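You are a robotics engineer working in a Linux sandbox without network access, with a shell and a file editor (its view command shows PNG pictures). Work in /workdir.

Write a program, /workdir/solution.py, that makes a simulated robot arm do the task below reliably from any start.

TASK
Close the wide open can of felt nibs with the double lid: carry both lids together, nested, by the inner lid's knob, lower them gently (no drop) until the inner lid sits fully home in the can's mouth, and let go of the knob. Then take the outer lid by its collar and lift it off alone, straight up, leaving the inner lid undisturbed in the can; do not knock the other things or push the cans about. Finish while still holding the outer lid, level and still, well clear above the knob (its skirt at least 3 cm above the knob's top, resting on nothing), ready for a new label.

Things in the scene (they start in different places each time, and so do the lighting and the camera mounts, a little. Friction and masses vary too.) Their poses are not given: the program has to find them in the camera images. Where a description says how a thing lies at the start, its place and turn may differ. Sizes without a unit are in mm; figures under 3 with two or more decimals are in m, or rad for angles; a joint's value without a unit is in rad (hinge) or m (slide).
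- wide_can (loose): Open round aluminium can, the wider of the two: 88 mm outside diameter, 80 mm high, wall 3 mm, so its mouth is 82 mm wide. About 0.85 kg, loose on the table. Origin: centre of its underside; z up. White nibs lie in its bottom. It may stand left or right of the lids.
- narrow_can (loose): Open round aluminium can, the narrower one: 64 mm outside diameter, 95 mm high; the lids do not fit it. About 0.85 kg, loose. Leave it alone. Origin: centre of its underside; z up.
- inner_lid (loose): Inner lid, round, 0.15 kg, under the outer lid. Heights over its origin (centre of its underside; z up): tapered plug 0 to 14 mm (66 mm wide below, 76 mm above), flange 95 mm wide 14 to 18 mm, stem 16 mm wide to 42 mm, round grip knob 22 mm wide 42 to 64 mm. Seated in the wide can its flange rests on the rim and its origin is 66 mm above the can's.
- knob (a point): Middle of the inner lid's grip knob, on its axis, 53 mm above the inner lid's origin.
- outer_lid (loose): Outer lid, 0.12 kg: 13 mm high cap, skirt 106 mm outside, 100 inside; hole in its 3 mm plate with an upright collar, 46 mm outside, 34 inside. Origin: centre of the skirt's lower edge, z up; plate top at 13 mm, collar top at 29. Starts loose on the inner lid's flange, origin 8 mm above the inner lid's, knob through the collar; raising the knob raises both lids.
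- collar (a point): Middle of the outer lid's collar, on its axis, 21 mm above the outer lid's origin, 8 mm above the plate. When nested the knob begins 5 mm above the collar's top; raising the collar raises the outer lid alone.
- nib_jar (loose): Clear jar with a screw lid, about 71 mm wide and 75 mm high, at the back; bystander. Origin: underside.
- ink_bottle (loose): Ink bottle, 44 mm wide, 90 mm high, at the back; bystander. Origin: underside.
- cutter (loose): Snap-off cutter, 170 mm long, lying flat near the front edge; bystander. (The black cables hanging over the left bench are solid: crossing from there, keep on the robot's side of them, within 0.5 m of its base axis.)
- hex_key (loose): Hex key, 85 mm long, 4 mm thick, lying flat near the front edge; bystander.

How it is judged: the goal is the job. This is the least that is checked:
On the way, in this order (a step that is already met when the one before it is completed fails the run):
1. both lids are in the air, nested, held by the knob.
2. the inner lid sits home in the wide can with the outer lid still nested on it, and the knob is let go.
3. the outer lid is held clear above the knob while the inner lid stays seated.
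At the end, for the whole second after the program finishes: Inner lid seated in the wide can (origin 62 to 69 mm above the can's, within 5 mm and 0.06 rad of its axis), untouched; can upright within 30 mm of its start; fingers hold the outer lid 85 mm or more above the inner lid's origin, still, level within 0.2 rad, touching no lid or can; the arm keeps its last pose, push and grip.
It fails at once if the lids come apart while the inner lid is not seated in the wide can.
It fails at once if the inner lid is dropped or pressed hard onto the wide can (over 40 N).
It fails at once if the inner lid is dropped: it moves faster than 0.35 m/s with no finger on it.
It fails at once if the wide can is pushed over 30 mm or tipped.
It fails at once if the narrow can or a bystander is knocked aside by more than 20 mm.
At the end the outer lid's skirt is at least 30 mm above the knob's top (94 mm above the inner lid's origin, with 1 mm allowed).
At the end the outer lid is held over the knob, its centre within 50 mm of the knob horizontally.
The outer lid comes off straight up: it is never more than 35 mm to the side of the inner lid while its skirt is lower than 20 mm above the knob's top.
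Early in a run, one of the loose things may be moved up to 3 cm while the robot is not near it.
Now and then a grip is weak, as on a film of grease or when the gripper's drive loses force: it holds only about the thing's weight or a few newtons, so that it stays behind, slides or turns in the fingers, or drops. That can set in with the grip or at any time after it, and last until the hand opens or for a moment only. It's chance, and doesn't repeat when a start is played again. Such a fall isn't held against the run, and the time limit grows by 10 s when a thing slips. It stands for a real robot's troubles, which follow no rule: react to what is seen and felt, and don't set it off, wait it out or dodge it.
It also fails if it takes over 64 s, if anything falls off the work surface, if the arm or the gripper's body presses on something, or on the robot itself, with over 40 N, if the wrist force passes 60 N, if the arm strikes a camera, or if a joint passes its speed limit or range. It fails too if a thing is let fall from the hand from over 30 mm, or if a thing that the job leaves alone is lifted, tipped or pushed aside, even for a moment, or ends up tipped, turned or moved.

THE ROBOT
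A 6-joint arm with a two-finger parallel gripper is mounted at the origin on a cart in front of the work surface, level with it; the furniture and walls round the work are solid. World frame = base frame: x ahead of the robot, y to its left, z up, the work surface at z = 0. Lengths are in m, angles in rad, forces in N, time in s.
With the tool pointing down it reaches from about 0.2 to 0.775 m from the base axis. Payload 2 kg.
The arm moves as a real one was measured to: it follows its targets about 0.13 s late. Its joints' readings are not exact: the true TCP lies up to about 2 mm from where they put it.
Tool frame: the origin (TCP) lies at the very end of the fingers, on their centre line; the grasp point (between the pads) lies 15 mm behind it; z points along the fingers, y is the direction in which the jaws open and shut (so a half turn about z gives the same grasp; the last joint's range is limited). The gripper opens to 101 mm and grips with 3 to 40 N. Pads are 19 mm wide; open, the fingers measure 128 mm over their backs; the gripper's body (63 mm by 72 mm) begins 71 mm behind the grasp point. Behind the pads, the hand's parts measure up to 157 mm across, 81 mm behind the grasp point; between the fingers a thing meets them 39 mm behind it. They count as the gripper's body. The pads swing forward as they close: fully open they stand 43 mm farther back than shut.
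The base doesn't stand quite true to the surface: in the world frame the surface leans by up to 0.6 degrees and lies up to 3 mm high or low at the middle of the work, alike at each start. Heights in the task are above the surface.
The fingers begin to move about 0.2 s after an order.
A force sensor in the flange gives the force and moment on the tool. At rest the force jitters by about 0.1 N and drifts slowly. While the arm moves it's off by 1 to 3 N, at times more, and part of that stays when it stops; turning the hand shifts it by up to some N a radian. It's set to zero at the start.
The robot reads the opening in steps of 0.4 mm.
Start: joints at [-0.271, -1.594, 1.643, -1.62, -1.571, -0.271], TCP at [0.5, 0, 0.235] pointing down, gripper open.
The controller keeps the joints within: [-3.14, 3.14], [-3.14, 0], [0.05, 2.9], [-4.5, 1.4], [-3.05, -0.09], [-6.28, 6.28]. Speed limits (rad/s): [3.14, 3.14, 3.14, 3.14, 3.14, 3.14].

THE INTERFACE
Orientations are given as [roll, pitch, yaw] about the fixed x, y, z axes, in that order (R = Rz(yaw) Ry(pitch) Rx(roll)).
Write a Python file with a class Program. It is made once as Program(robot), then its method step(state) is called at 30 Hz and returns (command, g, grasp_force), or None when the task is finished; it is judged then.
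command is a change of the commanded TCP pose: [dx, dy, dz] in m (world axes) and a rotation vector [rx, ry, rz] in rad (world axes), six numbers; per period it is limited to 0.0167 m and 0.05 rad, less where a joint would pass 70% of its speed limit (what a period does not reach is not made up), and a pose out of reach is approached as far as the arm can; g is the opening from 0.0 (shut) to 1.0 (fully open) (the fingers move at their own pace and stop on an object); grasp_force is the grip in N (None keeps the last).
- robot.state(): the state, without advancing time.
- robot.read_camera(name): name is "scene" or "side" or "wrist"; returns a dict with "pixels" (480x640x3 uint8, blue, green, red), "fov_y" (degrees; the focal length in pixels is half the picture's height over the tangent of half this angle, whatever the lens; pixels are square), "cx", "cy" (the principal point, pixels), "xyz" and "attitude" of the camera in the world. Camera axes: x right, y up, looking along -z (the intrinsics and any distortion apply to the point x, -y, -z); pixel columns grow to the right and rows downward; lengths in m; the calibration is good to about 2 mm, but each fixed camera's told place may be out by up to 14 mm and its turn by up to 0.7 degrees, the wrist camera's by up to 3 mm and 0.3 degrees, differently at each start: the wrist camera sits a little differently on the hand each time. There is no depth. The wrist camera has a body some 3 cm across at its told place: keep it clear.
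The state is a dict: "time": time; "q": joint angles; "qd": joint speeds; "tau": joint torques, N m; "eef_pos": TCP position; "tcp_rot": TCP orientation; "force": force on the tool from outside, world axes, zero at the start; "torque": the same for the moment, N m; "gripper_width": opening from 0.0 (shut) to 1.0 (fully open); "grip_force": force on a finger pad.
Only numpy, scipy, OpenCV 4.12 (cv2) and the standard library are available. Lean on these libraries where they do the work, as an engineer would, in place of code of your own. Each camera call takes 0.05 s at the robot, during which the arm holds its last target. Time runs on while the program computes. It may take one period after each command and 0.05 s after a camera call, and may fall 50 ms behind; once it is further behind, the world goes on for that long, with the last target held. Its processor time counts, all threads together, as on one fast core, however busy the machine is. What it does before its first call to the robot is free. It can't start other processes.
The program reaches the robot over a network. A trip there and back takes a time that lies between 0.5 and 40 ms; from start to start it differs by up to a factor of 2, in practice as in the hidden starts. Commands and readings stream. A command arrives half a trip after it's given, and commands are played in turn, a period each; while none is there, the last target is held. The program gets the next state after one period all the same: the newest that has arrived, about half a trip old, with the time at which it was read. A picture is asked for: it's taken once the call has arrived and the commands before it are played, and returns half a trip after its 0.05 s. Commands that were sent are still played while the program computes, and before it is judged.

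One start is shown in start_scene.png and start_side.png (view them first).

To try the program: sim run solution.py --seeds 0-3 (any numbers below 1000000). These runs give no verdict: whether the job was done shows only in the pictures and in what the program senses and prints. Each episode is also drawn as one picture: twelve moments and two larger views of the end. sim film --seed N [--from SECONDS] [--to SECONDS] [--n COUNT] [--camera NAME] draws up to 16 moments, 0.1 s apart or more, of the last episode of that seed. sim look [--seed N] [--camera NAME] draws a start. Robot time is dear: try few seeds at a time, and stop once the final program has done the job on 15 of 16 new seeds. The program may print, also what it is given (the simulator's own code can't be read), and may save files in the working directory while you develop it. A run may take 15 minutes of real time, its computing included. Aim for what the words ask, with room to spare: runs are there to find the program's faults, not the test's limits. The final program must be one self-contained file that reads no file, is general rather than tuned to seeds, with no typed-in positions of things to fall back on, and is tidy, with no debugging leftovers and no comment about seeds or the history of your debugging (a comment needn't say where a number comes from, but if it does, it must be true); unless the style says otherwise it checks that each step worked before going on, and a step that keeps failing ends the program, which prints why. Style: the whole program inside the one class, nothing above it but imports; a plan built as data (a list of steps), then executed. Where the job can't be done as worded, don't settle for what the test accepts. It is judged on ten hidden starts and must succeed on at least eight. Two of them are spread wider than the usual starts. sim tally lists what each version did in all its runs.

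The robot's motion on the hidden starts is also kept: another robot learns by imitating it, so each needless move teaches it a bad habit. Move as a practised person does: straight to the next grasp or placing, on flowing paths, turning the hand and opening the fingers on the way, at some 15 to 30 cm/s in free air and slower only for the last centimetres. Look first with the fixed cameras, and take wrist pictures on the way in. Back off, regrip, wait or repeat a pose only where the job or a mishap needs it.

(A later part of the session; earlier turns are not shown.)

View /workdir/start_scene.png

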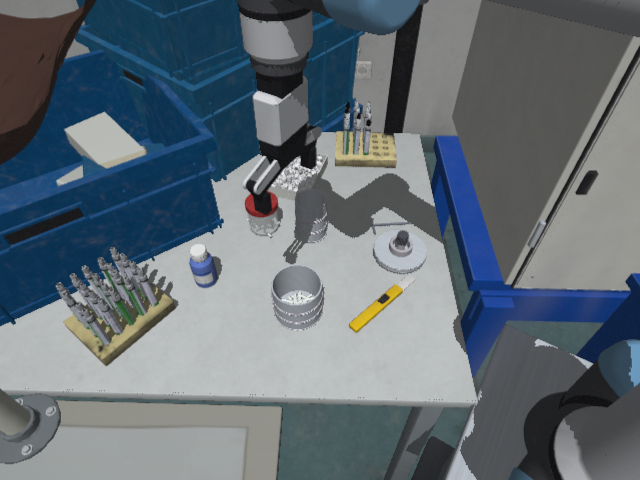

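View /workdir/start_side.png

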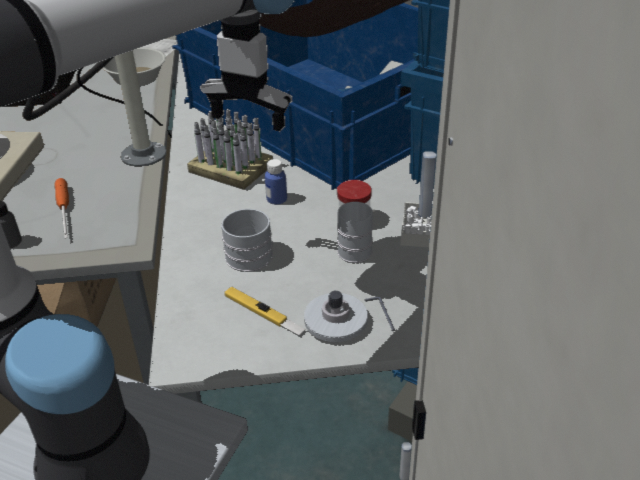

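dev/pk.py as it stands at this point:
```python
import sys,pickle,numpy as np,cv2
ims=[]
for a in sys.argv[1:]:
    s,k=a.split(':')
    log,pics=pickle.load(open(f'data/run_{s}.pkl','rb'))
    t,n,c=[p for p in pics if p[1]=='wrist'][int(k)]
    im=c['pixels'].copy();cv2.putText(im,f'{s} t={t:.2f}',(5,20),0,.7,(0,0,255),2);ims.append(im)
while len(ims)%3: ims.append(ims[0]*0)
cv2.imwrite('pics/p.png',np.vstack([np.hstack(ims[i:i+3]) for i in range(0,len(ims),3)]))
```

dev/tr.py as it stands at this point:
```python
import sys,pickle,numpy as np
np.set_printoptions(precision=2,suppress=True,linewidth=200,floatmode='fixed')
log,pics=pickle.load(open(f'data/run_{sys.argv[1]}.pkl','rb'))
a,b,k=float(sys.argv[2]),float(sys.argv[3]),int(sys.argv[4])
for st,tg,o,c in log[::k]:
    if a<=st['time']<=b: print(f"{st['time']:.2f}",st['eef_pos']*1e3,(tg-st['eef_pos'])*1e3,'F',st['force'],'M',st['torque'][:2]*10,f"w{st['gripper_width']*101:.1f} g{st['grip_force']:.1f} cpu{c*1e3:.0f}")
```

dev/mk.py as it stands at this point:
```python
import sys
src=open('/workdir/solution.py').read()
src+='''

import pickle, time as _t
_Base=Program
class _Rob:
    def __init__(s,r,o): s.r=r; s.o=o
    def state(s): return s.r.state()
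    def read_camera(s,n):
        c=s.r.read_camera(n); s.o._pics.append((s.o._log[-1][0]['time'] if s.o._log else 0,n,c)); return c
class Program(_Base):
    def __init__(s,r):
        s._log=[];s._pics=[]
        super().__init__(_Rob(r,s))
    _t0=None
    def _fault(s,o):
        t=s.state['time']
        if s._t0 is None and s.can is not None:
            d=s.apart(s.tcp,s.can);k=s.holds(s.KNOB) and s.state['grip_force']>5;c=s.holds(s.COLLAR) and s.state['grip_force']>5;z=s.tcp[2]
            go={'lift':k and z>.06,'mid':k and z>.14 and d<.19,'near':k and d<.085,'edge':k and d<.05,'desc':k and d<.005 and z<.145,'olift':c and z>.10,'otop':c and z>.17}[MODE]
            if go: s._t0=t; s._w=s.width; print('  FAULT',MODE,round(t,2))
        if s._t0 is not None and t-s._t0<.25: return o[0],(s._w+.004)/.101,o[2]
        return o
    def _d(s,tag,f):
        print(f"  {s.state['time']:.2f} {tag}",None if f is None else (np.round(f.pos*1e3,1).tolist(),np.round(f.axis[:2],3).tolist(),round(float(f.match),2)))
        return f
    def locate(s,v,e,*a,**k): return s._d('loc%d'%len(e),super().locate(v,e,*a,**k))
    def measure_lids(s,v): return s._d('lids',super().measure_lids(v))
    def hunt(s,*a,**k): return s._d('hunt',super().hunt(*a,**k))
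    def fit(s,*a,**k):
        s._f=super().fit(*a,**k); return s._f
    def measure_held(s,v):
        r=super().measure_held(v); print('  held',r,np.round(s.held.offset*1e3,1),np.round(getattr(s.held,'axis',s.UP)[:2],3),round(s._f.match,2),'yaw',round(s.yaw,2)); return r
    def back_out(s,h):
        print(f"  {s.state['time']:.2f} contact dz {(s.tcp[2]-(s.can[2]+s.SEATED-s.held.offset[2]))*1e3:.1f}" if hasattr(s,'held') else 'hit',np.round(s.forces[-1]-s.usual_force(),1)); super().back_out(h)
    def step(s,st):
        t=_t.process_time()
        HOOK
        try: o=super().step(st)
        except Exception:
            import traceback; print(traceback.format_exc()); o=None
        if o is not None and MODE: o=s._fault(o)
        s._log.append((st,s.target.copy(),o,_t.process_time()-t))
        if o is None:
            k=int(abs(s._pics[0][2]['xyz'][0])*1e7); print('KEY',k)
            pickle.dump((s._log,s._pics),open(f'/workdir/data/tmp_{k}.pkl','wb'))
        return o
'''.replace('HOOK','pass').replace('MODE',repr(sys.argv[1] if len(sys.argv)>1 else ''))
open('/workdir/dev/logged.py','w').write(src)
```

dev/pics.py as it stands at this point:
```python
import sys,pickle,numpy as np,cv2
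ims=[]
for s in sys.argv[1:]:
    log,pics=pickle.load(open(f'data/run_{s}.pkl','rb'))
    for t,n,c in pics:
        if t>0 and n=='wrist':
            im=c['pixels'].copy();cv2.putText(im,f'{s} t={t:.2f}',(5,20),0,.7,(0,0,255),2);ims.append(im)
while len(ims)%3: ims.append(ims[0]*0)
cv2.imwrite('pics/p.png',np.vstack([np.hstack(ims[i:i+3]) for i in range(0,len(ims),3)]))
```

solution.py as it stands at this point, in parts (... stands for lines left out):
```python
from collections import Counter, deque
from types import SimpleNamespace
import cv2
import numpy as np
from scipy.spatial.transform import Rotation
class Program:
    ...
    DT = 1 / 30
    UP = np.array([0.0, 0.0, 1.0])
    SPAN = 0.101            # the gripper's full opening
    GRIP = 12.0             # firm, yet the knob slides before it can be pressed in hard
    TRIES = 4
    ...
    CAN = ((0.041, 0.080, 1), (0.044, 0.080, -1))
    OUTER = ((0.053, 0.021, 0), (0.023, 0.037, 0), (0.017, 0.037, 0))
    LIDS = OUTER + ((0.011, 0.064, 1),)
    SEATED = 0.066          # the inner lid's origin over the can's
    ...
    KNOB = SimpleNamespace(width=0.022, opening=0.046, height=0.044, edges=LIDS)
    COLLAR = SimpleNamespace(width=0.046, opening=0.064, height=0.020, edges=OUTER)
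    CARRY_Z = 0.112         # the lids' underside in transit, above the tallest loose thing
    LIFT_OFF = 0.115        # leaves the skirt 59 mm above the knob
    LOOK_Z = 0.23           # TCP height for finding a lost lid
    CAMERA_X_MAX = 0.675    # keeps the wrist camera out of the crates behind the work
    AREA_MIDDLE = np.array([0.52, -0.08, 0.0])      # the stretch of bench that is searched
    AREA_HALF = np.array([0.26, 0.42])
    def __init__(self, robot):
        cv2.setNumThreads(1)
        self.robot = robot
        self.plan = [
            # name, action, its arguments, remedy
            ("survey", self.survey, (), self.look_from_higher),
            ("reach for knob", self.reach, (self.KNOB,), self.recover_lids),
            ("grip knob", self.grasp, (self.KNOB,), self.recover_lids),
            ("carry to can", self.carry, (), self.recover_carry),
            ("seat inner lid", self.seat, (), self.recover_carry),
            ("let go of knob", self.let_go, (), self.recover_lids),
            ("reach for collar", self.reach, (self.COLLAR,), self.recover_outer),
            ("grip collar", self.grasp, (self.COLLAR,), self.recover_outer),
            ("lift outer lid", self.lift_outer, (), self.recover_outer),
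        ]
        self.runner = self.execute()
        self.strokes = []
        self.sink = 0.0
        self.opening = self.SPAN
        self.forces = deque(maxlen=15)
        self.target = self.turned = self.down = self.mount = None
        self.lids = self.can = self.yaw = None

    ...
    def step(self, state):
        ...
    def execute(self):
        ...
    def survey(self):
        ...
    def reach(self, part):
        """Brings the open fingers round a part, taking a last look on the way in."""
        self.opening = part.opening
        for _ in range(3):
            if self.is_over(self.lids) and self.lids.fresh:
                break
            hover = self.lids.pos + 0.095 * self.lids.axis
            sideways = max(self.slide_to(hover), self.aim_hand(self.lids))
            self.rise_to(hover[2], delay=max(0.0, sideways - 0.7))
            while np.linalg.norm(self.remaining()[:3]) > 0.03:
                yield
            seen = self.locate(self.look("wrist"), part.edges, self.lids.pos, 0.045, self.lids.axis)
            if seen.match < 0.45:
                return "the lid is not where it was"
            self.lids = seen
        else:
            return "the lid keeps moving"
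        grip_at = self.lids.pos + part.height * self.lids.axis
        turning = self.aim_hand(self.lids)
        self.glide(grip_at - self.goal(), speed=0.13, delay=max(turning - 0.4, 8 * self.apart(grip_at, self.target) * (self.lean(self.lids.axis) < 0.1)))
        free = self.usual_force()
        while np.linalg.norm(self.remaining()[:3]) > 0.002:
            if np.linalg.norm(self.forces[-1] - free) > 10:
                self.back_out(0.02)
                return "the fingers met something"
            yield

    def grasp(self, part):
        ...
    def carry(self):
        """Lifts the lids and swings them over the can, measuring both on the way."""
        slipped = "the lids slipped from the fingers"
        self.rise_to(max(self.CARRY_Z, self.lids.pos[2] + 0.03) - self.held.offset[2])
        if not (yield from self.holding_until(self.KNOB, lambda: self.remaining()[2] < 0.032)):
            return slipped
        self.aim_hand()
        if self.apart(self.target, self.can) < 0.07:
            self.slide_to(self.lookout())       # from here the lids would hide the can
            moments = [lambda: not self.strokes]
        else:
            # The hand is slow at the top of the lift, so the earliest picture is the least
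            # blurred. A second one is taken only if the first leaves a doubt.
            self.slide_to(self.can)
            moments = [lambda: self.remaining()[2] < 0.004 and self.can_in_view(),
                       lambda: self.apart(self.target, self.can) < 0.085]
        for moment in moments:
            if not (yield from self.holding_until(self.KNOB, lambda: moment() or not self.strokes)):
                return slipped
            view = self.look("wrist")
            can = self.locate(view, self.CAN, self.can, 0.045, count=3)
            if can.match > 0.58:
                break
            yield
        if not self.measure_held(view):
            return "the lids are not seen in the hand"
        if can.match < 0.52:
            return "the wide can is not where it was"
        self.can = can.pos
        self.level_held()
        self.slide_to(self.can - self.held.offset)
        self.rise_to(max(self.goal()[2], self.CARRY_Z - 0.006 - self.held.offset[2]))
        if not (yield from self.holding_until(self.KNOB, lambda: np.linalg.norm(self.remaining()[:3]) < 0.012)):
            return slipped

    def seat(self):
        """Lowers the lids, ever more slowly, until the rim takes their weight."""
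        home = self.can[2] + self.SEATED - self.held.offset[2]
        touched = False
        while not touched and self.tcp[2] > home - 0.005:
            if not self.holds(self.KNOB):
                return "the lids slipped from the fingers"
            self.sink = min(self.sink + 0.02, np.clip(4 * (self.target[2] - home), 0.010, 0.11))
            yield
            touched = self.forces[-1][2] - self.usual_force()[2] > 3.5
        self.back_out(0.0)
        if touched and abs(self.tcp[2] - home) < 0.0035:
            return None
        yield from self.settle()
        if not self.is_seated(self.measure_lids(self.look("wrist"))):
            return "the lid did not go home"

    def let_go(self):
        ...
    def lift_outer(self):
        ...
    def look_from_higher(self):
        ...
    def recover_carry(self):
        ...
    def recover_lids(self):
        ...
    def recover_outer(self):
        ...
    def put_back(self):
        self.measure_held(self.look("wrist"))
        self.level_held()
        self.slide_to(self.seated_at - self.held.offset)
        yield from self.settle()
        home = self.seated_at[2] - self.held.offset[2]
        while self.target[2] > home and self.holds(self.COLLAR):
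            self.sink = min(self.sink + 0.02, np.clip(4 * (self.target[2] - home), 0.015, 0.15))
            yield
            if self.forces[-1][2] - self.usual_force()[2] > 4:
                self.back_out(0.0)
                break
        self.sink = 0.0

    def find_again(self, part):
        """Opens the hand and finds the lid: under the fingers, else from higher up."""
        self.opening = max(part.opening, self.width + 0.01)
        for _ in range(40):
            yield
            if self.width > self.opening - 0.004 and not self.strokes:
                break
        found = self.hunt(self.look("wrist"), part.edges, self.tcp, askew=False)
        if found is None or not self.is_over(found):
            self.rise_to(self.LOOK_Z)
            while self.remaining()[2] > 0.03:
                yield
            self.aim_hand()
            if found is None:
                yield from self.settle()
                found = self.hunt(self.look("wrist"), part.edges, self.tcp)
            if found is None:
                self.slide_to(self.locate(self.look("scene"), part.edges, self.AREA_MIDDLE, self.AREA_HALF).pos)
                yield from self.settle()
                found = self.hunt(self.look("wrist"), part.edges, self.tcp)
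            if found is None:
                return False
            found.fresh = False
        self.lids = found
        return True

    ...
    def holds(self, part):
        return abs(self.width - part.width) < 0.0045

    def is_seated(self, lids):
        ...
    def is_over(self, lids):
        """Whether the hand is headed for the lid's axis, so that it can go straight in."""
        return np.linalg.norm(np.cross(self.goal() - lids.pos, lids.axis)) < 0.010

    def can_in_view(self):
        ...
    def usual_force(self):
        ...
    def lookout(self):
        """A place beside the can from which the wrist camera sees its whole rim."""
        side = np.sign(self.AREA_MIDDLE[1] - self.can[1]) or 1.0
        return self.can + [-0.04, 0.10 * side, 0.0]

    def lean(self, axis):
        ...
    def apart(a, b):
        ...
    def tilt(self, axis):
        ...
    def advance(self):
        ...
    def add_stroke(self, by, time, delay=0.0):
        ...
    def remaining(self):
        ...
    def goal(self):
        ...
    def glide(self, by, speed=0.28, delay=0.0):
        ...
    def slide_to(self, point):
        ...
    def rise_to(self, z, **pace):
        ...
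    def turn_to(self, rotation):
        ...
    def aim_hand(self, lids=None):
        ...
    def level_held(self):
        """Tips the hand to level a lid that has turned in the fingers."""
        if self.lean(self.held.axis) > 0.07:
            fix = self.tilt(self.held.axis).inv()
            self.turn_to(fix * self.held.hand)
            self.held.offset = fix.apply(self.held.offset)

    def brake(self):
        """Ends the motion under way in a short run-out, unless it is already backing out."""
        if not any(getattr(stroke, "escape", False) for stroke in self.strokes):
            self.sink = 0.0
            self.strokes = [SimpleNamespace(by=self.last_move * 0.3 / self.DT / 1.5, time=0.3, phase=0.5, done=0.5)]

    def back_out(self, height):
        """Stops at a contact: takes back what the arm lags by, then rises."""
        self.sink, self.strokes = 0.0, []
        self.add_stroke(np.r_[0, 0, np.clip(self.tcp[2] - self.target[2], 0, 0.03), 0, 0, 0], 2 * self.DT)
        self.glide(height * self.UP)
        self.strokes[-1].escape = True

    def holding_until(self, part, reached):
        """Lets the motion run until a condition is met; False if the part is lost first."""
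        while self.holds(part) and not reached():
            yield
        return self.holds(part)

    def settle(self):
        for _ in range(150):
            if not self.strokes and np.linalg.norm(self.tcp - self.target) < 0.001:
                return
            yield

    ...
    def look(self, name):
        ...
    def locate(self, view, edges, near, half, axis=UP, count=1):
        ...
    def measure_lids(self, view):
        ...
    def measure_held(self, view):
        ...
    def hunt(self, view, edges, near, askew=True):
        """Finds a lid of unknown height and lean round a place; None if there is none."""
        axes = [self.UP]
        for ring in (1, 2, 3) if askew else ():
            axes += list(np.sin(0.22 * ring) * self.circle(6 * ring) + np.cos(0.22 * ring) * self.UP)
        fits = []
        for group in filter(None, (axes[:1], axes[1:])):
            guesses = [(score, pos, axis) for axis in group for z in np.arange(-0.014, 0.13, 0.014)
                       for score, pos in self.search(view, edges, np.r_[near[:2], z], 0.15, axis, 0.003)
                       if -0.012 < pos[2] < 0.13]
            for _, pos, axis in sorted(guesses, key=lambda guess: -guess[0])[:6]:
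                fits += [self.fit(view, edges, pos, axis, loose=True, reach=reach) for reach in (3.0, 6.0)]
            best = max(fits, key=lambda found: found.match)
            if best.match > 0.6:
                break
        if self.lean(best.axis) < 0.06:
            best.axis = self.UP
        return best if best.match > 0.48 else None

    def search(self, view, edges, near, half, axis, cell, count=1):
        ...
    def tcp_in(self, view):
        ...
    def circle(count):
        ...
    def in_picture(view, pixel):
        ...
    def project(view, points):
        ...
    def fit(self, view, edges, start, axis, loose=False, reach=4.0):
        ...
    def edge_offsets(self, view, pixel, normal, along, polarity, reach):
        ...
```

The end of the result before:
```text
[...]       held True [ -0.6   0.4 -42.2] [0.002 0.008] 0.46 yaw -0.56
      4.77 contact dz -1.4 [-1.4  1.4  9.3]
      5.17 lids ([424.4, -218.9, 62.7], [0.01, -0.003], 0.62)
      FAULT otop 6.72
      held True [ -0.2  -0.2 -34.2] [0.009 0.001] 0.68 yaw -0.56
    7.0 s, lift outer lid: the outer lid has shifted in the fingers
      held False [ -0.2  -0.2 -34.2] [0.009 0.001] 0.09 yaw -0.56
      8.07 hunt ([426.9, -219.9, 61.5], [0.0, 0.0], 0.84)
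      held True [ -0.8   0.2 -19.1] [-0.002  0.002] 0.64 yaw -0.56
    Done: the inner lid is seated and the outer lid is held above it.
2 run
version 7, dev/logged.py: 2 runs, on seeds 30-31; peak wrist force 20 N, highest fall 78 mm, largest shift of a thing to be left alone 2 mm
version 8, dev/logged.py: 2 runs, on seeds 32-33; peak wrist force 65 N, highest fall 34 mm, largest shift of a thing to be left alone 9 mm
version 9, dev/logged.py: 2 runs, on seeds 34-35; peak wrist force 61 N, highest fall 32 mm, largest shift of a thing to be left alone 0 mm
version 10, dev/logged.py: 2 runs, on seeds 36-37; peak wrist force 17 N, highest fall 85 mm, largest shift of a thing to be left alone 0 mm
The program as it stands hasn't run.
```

```bash
cd /workdir; sim film --seed 33 --from 8.8 --to 9.77 --n 8 --camera side; sim film --seed 32 --from 3.2 --to 4.8 --n 12;  sim film --seed 34 --from 3.5 --to 4.19 --n 8; python3 dev/pk.py 30:1 32:1 32:2 32:3 32:6 32:7; ls data | grep run_3; python3 dev/tr.py 35 3.9 4.7 1
```

View /workdir/pics/p.png

```text
picture: /workdir/pics/part_0_33.png
picture: /workdir/pics/part_1_32.png
picture: /workdir/pics/part_2_34.png
run_3.pkl
run_30.pkl
run_31.pkl
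run_32.pkl
run_35.pkl
run_36.pkl
run_37.pkl
3.92 [ 495.24 -245.38  155.86] [ -0.33 -42.50   0.14] F [ 0.13  0.26 -2.98] M [-0.37  0.24] w21.4 g11.5 cpu0
3.95 [ 495.22 -253.31  155.86] [ -0.33 -40.67   0.14] F [ 0.10 -0.70 -2.68] M [-0.54  0.17] w21.4 g11.5 cpu0
3.98 [ 495.16 -261.00  155.83] [ -0.30 -38.65   0.17] F [-0.03 -0.40 -2.88] M [-0.62  0.10] w21.4 g11.5 cpu0
4.02 [ 495.11 -268.39  155.80] [ -0.28 -36.46   0.20] F [ 1.25  0.49 -2.65] M [-0.71  0.16] w21.4 g11.5 cpu0
4.05 [ 495.06 -275.48  155.80] [ -0.24 -34.09   0.20] F [ 0.20 -0.07 -2.31] M [-0.82  0.09] w21.4 g11.5 cpu0
4.08 [ 495.00 -282.22  155.78] [ -0.21 -31.55   0.22] F [ 0.72  0.64 -2.66] M [-0.83  0.09] w21.4 g11.5 cpu0
4.12 [ 494.96 -288.58  155.78] [ -0.18 -28.85   0.22] F [ 0.10  0.19 -3.10] M [-0.82  0.06] w21.4 g11.5 cpu0
4.15 [ 494.90 -294.50  155.76] [ -0.14 -26.02  -0.42] F [-0.38  0.29 -2.79] M [-0.79  0.23] w21.4 g11.5 cpu0
4.18 [ 494.84 -300.01  155.74] [ -0.09 -23.00  -1.74] F [-0.08 -0.14 -2.32] M [-0.96 -0.00] w21.4 g11.5 cpu0
4.22 [ 494.80 -305.04  155.73] [ -0.05 -19.83  -3.73] F [-0.19 -0.54 -2.41] M [-1.17  0.11] w21.4 g11.5 cpu0
4.25 [ 494.76 -309.59  155.66] [ -0.03 -16.50  -6.33] F [-0.14 -0.23 -2.53] M [-1.23  0.29] w21.4 g11.5 cpu0
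4.28 [ 494.76 -313.64  155.46] [ -0.03 -12.97  -9.46] F [-0.69 -0.51 -2.37] M [-1.37  0.19] w21.4 g11.5 cpu0
4.32 [ 494.76 -317.14  154.87] [ -0.03  -9.50 -12.53] F [-0.52 -0.75 -2.44] M [-1.37  0.28] w21.4 g11.5 cpu0
4.35 [ 494.77 -320.04  153.80] [-0.03 -6.60 -5.73] F [-0.68 -0.11  1.07] M [-0.83  0.02] w23.4 g0.0 cpu2
4.38 [ 494.81 -322.41  152.29] [-0.08 -4.23  1.51] F [-0.62 -0.68  0.66] M [-0.81  0.21] w25.3 g0.0 cpu0
4.42 [ 494.84 -324.10  150.12] [-0.10 -2.53  3.67] F [-0.10 -1.22  0.81] M [-1.10 -0.15] w25.3 g0.0 cpu0
4.45 [ 494.69 -325.07  148.02] [ 0.05 -1.57  5.78] F [-0.54 -0.89 -1.97] M [-0.85  0.23] w25.3 g0.0 cpu0
4.48 [ 494.38 -325.43  147.41] [ 0.35 -1.21  6.39] F [-0.45 -0.17 -2.55] M [-0.19  0.53] w25.3 g0.0 cpu0
4.52 [ 494.39 -325.81  148.71] [ 0.35 -0.82  5.09] F [ 0.16 -0.23 -0.57] M [-0.12  0.21] w25.3 g0.0 cpu0
4.55 [ 494.58 -326.24  150.52] [ 0.16 -0.40  3.28] F [0.12 0.40 0.11] M [-0.05 -0.01] w25.3 g0.0 cpu0
4.58 [ 494.73 -326.50  151.90] [ 0.01 -0.14  1.90] F [0.00 0.20 0.42] M [-0.07 -0.10] w25.3 g0.0 cpu0
4.62 [ 494.78 -326.62  152.75] [-0.04 -0.02  1.05] F [-0.55  0.21  0.18] M [0.06 0.11] w23.4 g0.0 cpu0
4.65 [ 494.78 -326.66  153.22] [-0.04  0.02  0.58] F [-0.15  0.27 -0.20] M [-0.10  0.18] w19.4 g0.0 cpu25
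```

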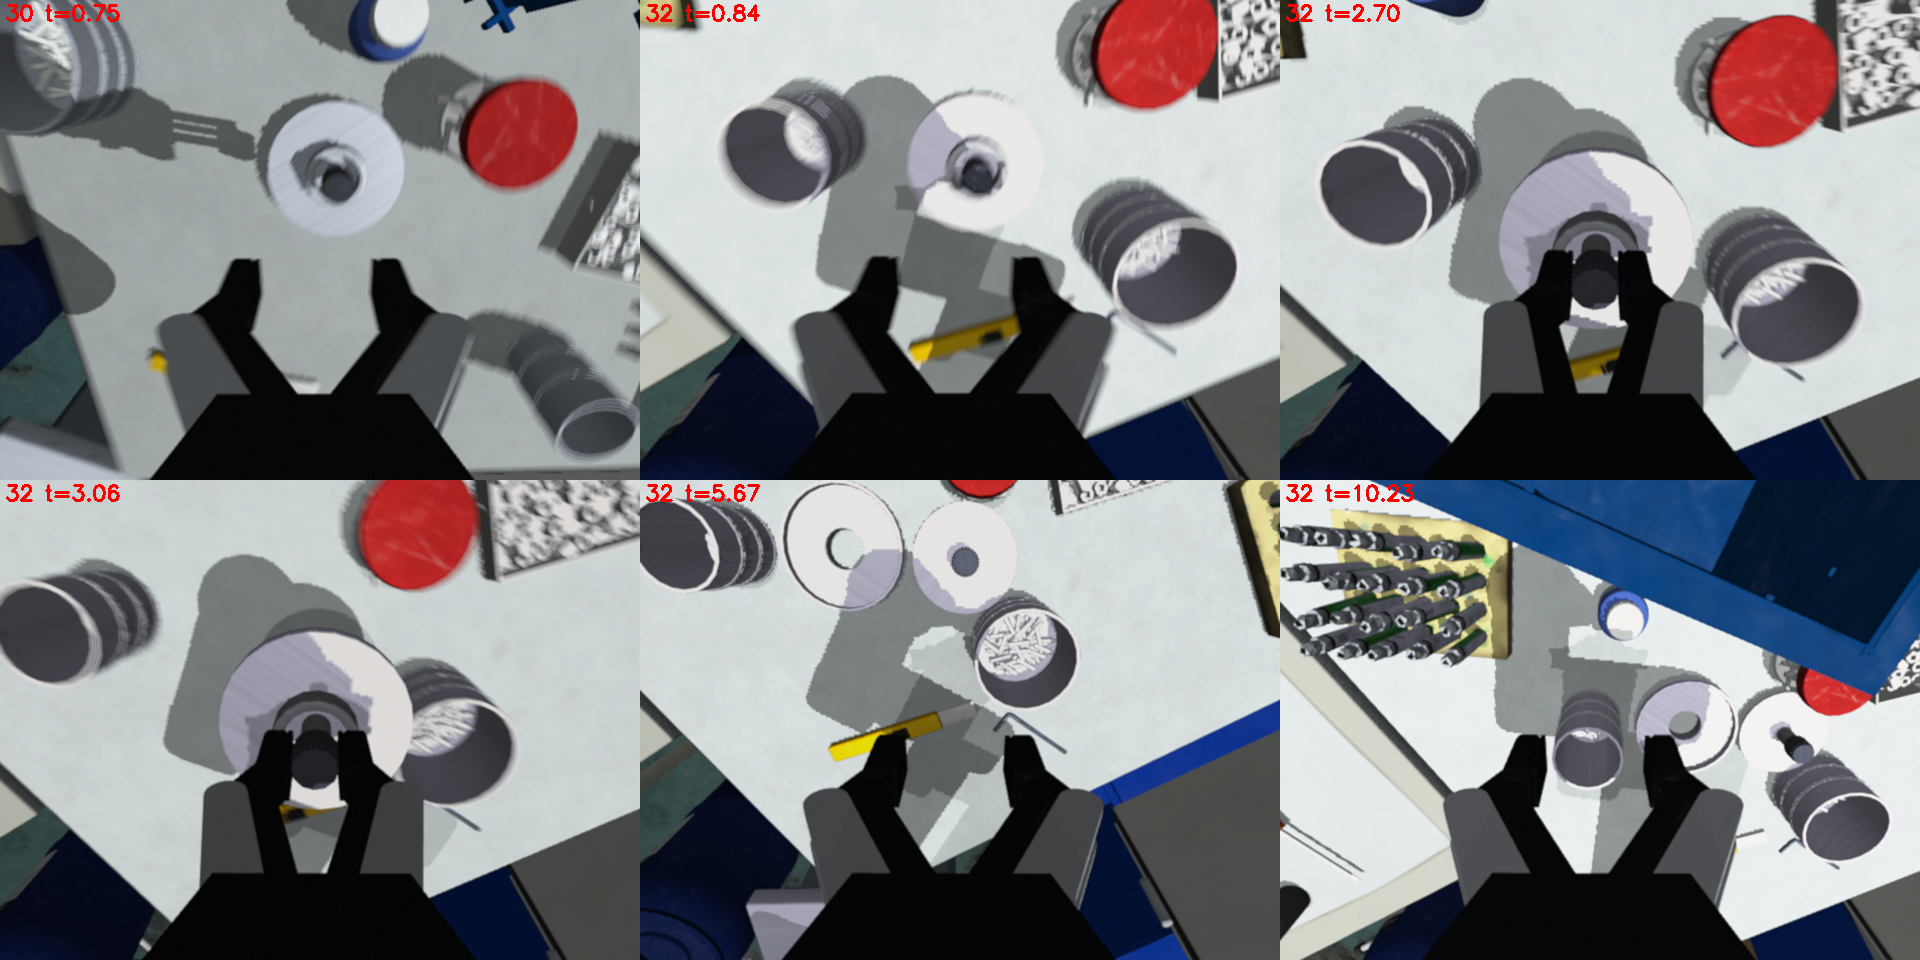

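View /workdir/pics/part_0_33.png

View /workdir/pics/part_2_34.png

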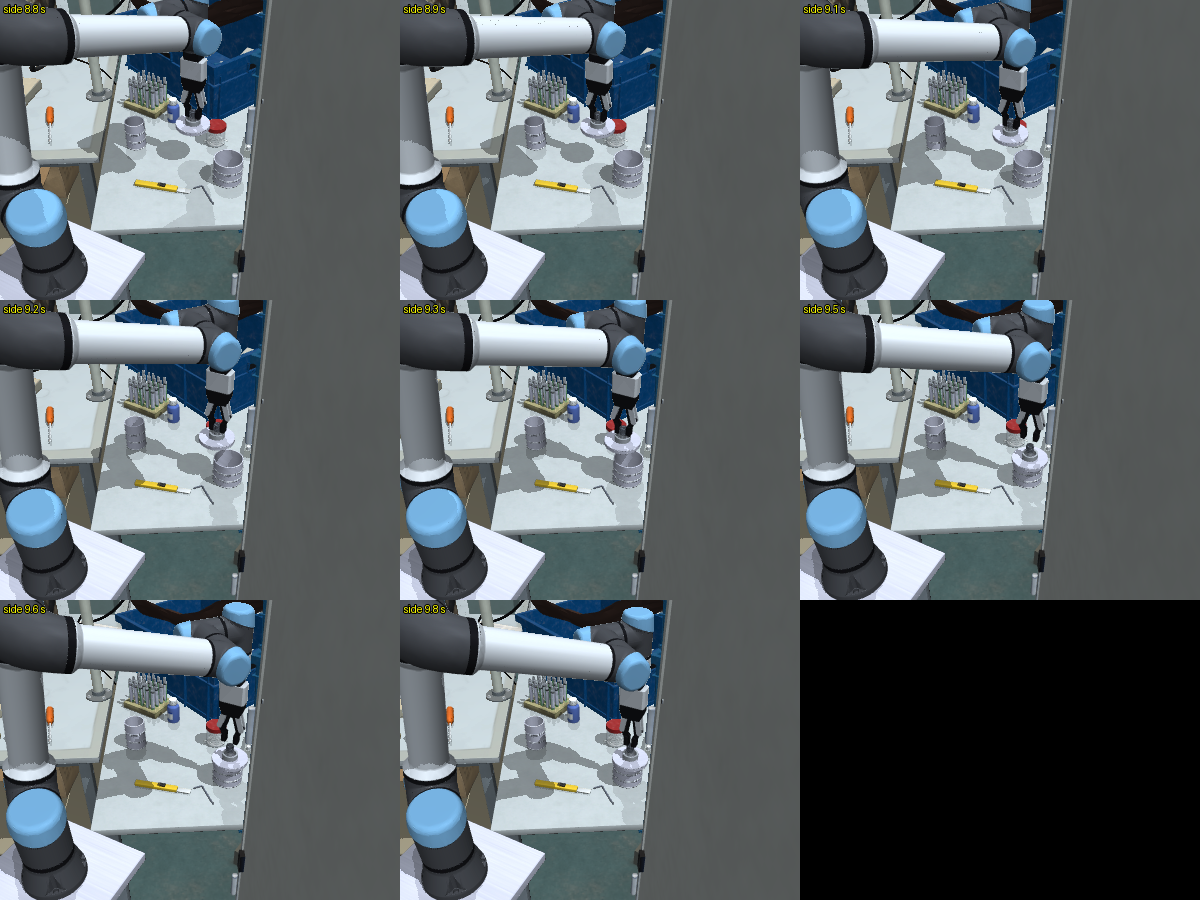

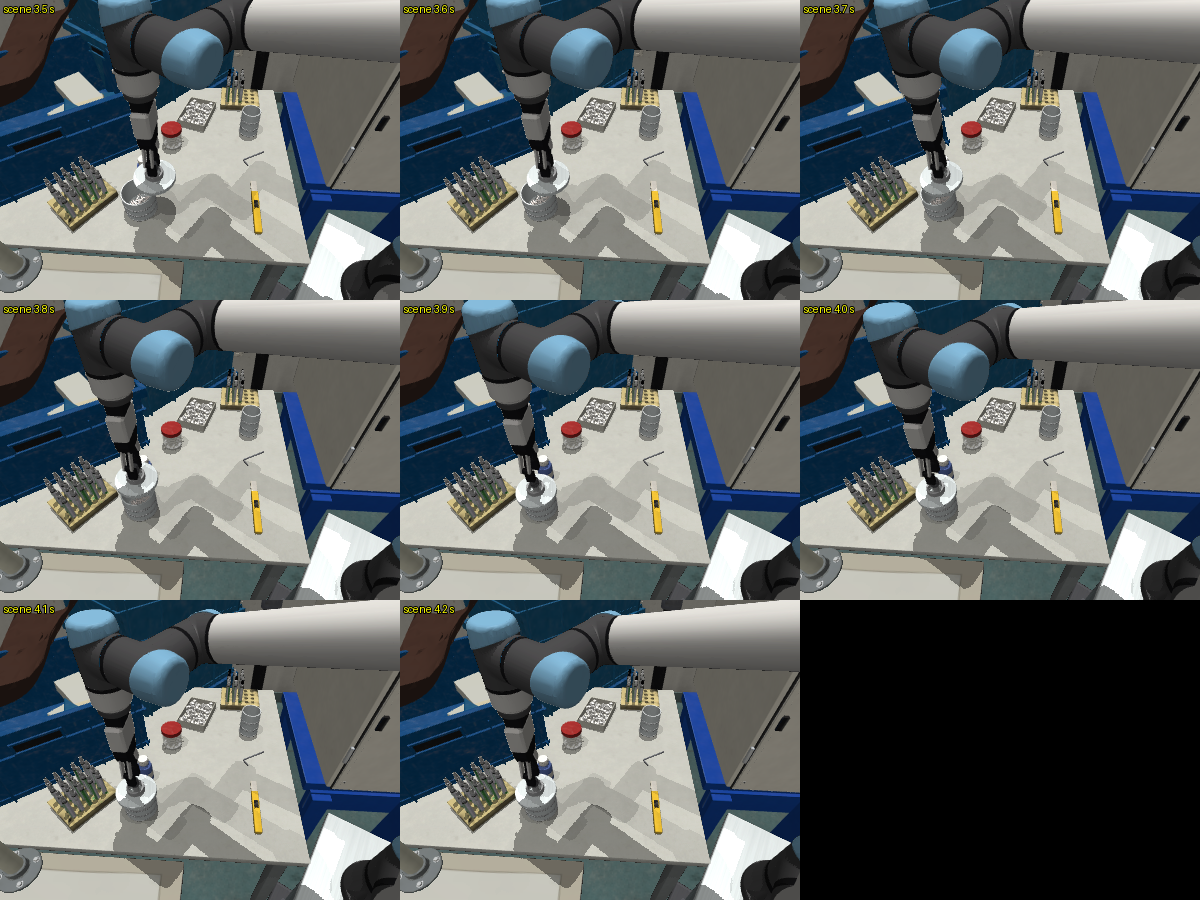

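```bash
cd /workdir; python3 - <<'E'
s=open('solution.py').read()
def rep(a,b):
    global s
    assert s.count(a)==1,(s.count(a),a); s=s.replace(a,b)
a=s.index("    def brake(self):");b=s.index("    def holding_until")
s=s[:a]+'''    def brake(self):
        """Ends the motion in a short run-out. A descent stops at once, with its lag taken back."""
        velocity = self.last_move / self.DT
        velocity[2] = max(velocity[2], 0.0)
        self.sink = 0.0
        self.strokes = [SimpleNamespace(by=velocity * 0.2, time=0.3, phase=0.5, done=0.5)]
        self.add_stroke(np.r_[np.clip(self.tcp[2] - self.target[2], 0, 0.02) * self.UP, 0, 0, 0], 2 * self.DT)

    def lower(self, part, home, beyond):
        """Lowers a held lid, ever more slowly towards the TCP height 'home'. Stops on
        meeting something (True), on losing the lid, or 'beyond' under that height."""
        touched = False
        while not touched and self.holds(part) and self.tcp[2] > home - beyond:
            self.sink = min(self.sink + 0.02, np.clip(3.5 * (self.target[2] - home), 0.010, 0.09))
            yield
            touched = self.forces[-1][2] - self.usual_force()[2] > 3.5
        self.brake()
        return touched

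'''+s[b:]
rep("""                self.back_out(0.02)
""","")
a=s.index("        touched = False\n        while not touched and self.tcp");b=s.index("        if touched and abs")
s=s[:a]+'''        touched = yield from self.lower(self.KNOB, home, beyond=0.005)
        if not self.holds(self.KNOB):
            return "the lids slipped from the fingers"
'''+s[b:]
a=s.index("        home = self.seated_at[2] - self.held.offset[2]");b=s.index("    def find_again")
s=s[:a]+'''        yield from self.lower(self.COLLAR, self.seated_at[2] - self.held.offset[2], beyond=0.002)

'''+s[b:]
rep('"""Lowers the lids, ever more slowly, until the rim takes their weight."""','"""Lowers the lids until the rim takes their weight; looks if that is not where expected."""')
rep("return abs(self.width - part.width) < 0.0045",'return abs(self.width - part.width) < 0.0045 and self.state["grip_force"] > 0.2')
rep("lids.axis)) < 0.010","lids.axis)) < 0.007")
rep("""        side = np.sign(self.AREA_MIDDLE[1] - self.can[1]) or 1.0
        return self.can + [-0.04, 0.10 * side, 0.0]
""","""        places = self.can + Rotation.from_rotvec(self.yaw * self.UP).apply([[-0.04, 0.10, 0], [-0.04, -0.10, 0]])
        return min(places, key=lambda place: self.apart(place, self.AREA_MIDDLE))
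""")
rep("""            if seen.match < 0.45:
""","""            if seen.match < (0.3 if self.apart(seen.pos, self.lids.pos) < 0.006 else 0.42):
""")
rep("""            can = self.locate(view, self.CAN, self.can, 0.045, count=3)
            if can.match > 0.58:
                break
""","""            sightings.append(self.locate(view, self.CAN, self.can, 0.045, count=3))
            if sightings[-1].match > 0.5:
                break
""")
rep("        for moment in moments:\n","        sightings = []\n        for moment in moments:\n")
rep("        if can.match < 0.52:\n","        can = max(sightings, key=lambda found: found.match)\n        if can.match < 0.4:\n")
rep("""                self.slide_to(self.locate(self.look("scene"), part.edges, self.AREA_MIDDLE, self.AREA_HALF).pos)
""","""                from_scene = self.locate(self.look("scene"), part.edges, self.AREA_MIDDLE, self.AREA_HALF)
                if from_scene.match < 0.5:
                    return False
                self.slide_to(from_scene.pos)
""")
rep("return best if best.match > 0.48 else None","return best if best.match > 0.48 and best.pos[2] > -0.011 else None")
rep("""        self.sink = 0.0
        self.opening = self.SPAN
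""","""        self.sink = 0.0
        self.last_move = np.zeros(6)
        self.opening = self.SPAN
""")
open('solution.py','w').write(s)
s=open('dev/mk.py').read()
a=s.index("    def back_out");b=s.index("    def step(s,st)")
s=s[:a]+'''    def lower(s,p,h,beyond):
        r=yield from super().lower(p,h,beyond)
        print(f"  {s.state['time']:.2f} contact {r} dz {(s.tcp[2]-h)*1e3:.1f}",np.round(s.forces[-1]-s.usual_force(),1)); return r
'''+s[b:]
open('dev/mk.py','w').write(s)
E
python3 dev/tr.py 31 7.2 9.5 2
cat > dev/ml.py <<'E'
import sys,pickle,glob,numpy as np;sys.path.insert(0,'.')
from solution import Program
np.set_printoptions(precision=3,suppress=True)
class R:
    def read_camera(s,n): return s.d[n]
r=R();p=Program(r)
for s in [2,3,4,5,9,10,11,12,16,17,18,19,20,21,22,23,24,25,26,27,30,31]:
    log,pics=pickle.load(open(f'data/run_{s}.pkl','rb'));r.d={'wrist':pics[-2][2]};v=p.look('wrist')
    near=np.r_[log[-1][0]['eef_pos'][:2],.065];(_,q),=p.search(v,p.LIDS,near,.015,p.UP,.0015)
    a=p.fit(v,p.LIDS,q,p.UP);b=p.fit(v,p.LIDS,q,p.UP,True);c=p.fit(v,p.LIDS,a.pos,p.UP,True,2.0)
    print(s,*[f'{(f.pos-near)*1e3} {f.axis[:2]} {f.match:.2f} |' for f in(a,b,c)])
E
python3 dev/ml.py
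```

```text
7.22 [ 491.81 -155.63   53.03] [ 0.37 -0.23 34.10] F [ 0.47 -0.42 -2.87] M [-0.12 -0.08] w21.4 g11.4 cpu0
7.28 [ 491.91 -155.70   63.76] [ 0.27 -0.16 38.54] F [ 0.03 -0.43 -3.02] M [-0.05 -0.05] w21.4 g11.4 cpu0
7.35 [ 492.05 -155.79   76.75] [ 0.13 -0.07 40.47] F [-0.22  0.75 -2.81] M [-0.14  0.02] w21.4 g11.4 cpu0
7.42 [ 492.18 -155.86   91.08] [ 0.14 -0.63 39.85] F [-0.13 -0.15 -3.12] M [-0.09 -0.00] w21.4 g11.4 cpu0
7.48 [ 492.29 -155.92  105.85] [ 1.05 -5.37 36.66] F [-0.17  1.61 -2.54] M [-0.06 -0.07] w21.4 g11.4 cpu1
7.55 [ 492.46 -156.41  120.12] [  2.76 -13.73  30.89] F [-0.14  1.26 -2.60] M [1.32 0.38] w21.4 g11.4 cpu0
7.62 [ 493.09 -159.10  132.97] [  4.66 -22.62  22.55] F [ 0.05  1.51 -1.92] M [1.94 0.49] w21.4 g11.4 cpu31
7.77 [ 496.05 -172.68  150.91] [  4.66 -21.59   5.09] F [-0.01 -0.31 -0.69] M [-1.58 -0.22] w21.4 g10.2 cpu1
7.83 [ 496.88 -177.50  153.29] [  7.30 -32.95   2.71] F [-0.92  1.83 -3.28] M [2.75 1.61] w21.0 g14.7 cpu0
7.90 [ 499.09 -186.70  155.00] [  8.77 -41.03   1.00] F [ 0.18  1.77 -1.97] M [2.44 0.70] w21.0 g14.7 cpu0
7.97 [ 502.06 -199.81  155.70] [  9.52 -45.39   0.30] F [ 0.49  1.21 -1.33] M [1.53 0.28] w21.0 g14.7 cpu0
8.03 [ 505.47 -215.45  155.91] [  9.69 -46.60   0.09] F [ 0.15  0.96 -1.64] M [0.64 0.03] w21.0 g14.7 cpu0
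8.10 [ 509.06 -232.24  155.94] [  9.39 -45.29   0.06] F [-0.22  0.80 -2.64] M [0.08 0.06] w21.0 g14.7 cpu0
8.17 [ 512.65 -249.17  155.93] [  8.65 -41.66   0.07] F [-0.21  0.29 -1.61] M [-0.48 -0.00] w21.0 g14.7 cpu0
8.23 [ 516.05 -265.35  155.89] [  7.45 -35.86   0.11] F [-0.05 -0.61 -1.71] M [-0.97 -0.16] w21.0 g14.7 cpu0
8.30 [ 519.08 -279.97  155.81] [  5.84 -27.90  -1.81] F [-0.63 -0.10 -2.09] M [-1.58 -0.32] w21.0 g14.7 cpu0
8.37 [ 521.62 -292.28  155.67] [  3.76 -17.78  -6.34] F [-0.31 -0.89 -2.57] M [-1.90 -0.31] w21.0 g14.7 cpu0
8.43 [ 523.57 -301.49  154.65] [  1.82  -8.57 -12.32] F [-0.37 -1.12 -1.60] M [-2.47 -0.58] w21.0 g14.7 cpu0
8.50 [ 524.65 -306.84  151.58] [  0.74  -3.22 -16.58] F [-0.77 -1.01 -1.31] M [-2.09 -0.26] w21.0 g14.7 cpu0
8.57 [ 525.07 -308.99  146.37] [  0.32  -1.07 -18.15] F [-0.06  0.02 -1.69] M [-0.93 -0.03] w21.0 g14.7 cpu0
8.63 [ 525.23 -309.69  139.80] [  0.16  -0.37 -16.66] F [-0.00 -0.57 -2.48] M [-0.45  0.00] w21.0 g14.7 cpu0
8.70 [ 525.24 -309.87  133.01] [  0.15  -0.18 -13.69] F [-0.07 -0.45 -2.66] M [-0.25  0.09] w21.0 g14.7 cpu0
8.77 [ 525.21 -309.89  127.06] [  0.17  -0.17 -10.62] F [-0.21 -0.40 -2.70] M [-0.11  0.17] w21.0 g14.7 cpu0
8.83 [ 525.20 -309.90  122.30] [ 0.19 -0.16 -8.02] F [-0.08 -0.11 -2.79] M [-0.04  0.09] w21.0 g14.7 cpu0
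8.90 [ 525.20 -309.89  118.66] [ 0.18 -0.17 -6.00] F [-0.19  0.36 -1.98] M [-0.17  0.14] w21.0 g14.7 cpu0
8.97 [ 525.23 -309.87  115.91] [ 0.16 -0.18 -4.47] F [-0.46  0.39 -2.41] M [ 1.87 -0.32] w21.0 g14.7 cpu0
9.03 [ 525.26 -309.84  113.84] [ 0.12 -0.22 -3.30] F [-0.29  0.74 -2.39] M [ 2.27 -0.33] w21.0 g14.7 cpu0
9.10 [ 525.42 -309.78  112.46] [-0.04 -0.28 -1.15] F [-2.90  4.47 12.89] M [13.82  9.21] w21.0 g16.2 cpu1
9.17 [ 525.72 -309.99  112.32] [-0.34 -0.07  0.14] F [-4.60  6.65 21.19] M [21.87 16.16] w21.0 g16.8 cpu0
9.32 [ 525.65 -309.85  112.63] [-0.26 -0.21 -0.16] F [0.18 3.22 4.41] M [9.35 0.58] w21.0 g15.0 cpu0
9.38 [ 525.62 -309.81  112.65] [-0.23 -0.25 -0.18] F [0.23 2.74 3.60] M [ 8.53 -0.32] w21.0 g14.9 cpu0
9.45 [ 525.62 -309.82  112.67] [-0.23 -0.24 -0.21] F [0.46 2.71 3.61] M [ 7.96 -0.97] w21.0 g14.9 cpu0
2 [ 0.394 -0.041 -0.42 ] [ 0. -0.] 0.52 | [ 0.034  0.    -0.641] [ 0.019 -0.008] 0.55 | [ 0.039 -0.017 -0.651] [ 0.019 -0.008] 0.57 |
3 [0.408 1.393 0.67 ] [0. 0.] 0.46 | [0.032 0.004 0.664] [0.014 0.042] 0.50 | [0.023 0.005 0.637] [0.014 0.042] 0.49 |
4 [ 0.44  -0.281 -3.906] [ 0. -0.] 0.51 | [-0.008  0.02  -3.525] [ 0.016 -0.011] 0.58 | [-0.004  0.02  -3.527] [ 0.016 -0.011] 0.58 |
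5 [ 0.574  0.321 -2.385] [0. 0.] 0.49 | [ 0.021 -0.017 -1.853] [0.02  0.012] 0.57 | [ 0.024 -0.027 -1.848] [0.02  0.012] 0.55 |
9 [ 0.418  0.319 -0.131] [0. 0.] 0.52 | [ 0.001 -0.01  -0.062] [0.014 0.009] 0.58 | [-0.005 -0.003 -0.056] [0.014 0.009] 0.59 |
10 [ 0.254 -0.338 -1.562] [0. 0.] 0.50 | [ 0.011  0.003 -1.19 ] [ 0.018 -0.018] 0.51 | [ 0.016 -0.003 -1.186] [ 0.018 -0.018] 0.51 |
11 [ 0.328  0.358 -1.422] [0. 0.] 0.57 | [ 0.05   0.001 -1.022] [0.011 0.008] 0.60 | [ 0.046  0.007 -1.026] [0.011 0.008] 0.60 |
12 [0.678 0.444 1.26 ] [0. 0.] 0.46 | [ 0.013 -0.013  1.444] [0.024 0.022] 0.57 | [ 0.011 -0.004  1.453] [0.024 0.021] 0.58 |
16 [0.329 0.105 0.392] [ 0. -0.] 0.55 | [ 0.021 -0.037  1.077] [0.015 0.003] 0.60 | [ 0.022 -0.036  1.077] [0.015 0.003] 0.59 |
17 [ 0.356 -0.161  0.7  ] [ 0. -0.] 0.60 | [ 0.046 -0.015  0.555] [ 0.008 -0.005] 0.62 | [ 0.036 -0.009  0.538] [ 0.009 -0.005] 0.62 |
18 [0.43  0.366 1.156] [0. 0.] 0.55 | [ 0.027 -0.015  1.401] [0.013 0.011] 0.61 | [ 0.034 -0.019  1.407] [0.013 0.011] 0.62 |
19 [0.561 0.331 0.351] [0. 0.] 0.53 | [ 0.02  -0.034 -0.147] [0.016 0.022] 0.58 | [ 0.024 -0.036 -0.149] [0.016 0.022] 0.58 |
20 [ 0.524  0.348 -0.231] [ 0. -0.] 0.49 | [ 0.026 -0.032  0.767] [0.022 0.006] 0.56 | [ 0.031 -0.03   0.766] [0.022 0.006] 0.56 |
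21 [-0.086 -1.048 -0.231] [-0. -0.] 0.50 | [ 0.038 -0.01  -0.074] [-0.003 -0.038] 0.53 | [ 0.032 -0.096 -0.063] [-0.003 -0.036] 0.53 |
22 [ 0.389  0.487 -1.876] [0. 0.] 0.53 | [ 0.047 -0.013 -1.701] [0.013 0.016] 0.59 | [ 0.045 -0.014 -1.702] [0.013 0.016] 0.60 |
23 [ 0.174 -0.327  2.866] [ 0. -0.] 0.54 | [0.027 0.001 3.239] [ 0.003 -0.007] 0.55 | [ 0.021 -0.003  3.238] [ 0.003 -0.007] 0.55 |
24 [ 0.428  0.597 -1.455] [0. 0.] 0.57 | [ 0.032 -0.022 -1.945] [0.009 0.024] 0.61 | [ 0.031 -0.03  -1.951] [0.009 0.024] 0.60 |
25 [ 0.215 -0.489  0.332] [-0. -0.] 0.51 | [ 0.012  0.005 -0.05 ] [ 0.001 -0.014] 0.57 | [ 0.013  0.007 -0.046] [ 0.001 -0.014] 0.58 |
26 [ 0.443 -0.243 -0.05 ] [ 0. -0.] 0.55 | [ 0.062 -0.013  0.133] [ 0.012 -0.008] 0.63 | [ 0.065 -0.013  0.133] [ 0.012 -0.008] 0.62 |
27 [ 0.405  0.4   -1.845] [0. 0.] 0.52 | [ 0.048 -0.015 -1.401] [0.015 0.011] 0.60 | [ 0.04  -0.019 -1.415] [0.015 0.011] 0.59 |
30 [ 1.476  0.213 -1.776] [-0. -0.] 0.48 | [ 1.679  0.269 -1.486] [-0.007 -0.002] 0.51 | [ 1.703  0.277 -1.453] [-0.007 -0.002] 0.51 |
31 [ 0.197 -0.292 -0.578] [ 0. -0.] 0.60 | [ 0.01  -0.026 -0.576] [ 0.006 -0.008] 0.62 | [ 0.02  -0.032 -0.569] [ 0.006 -0.008] 0.61 |
```

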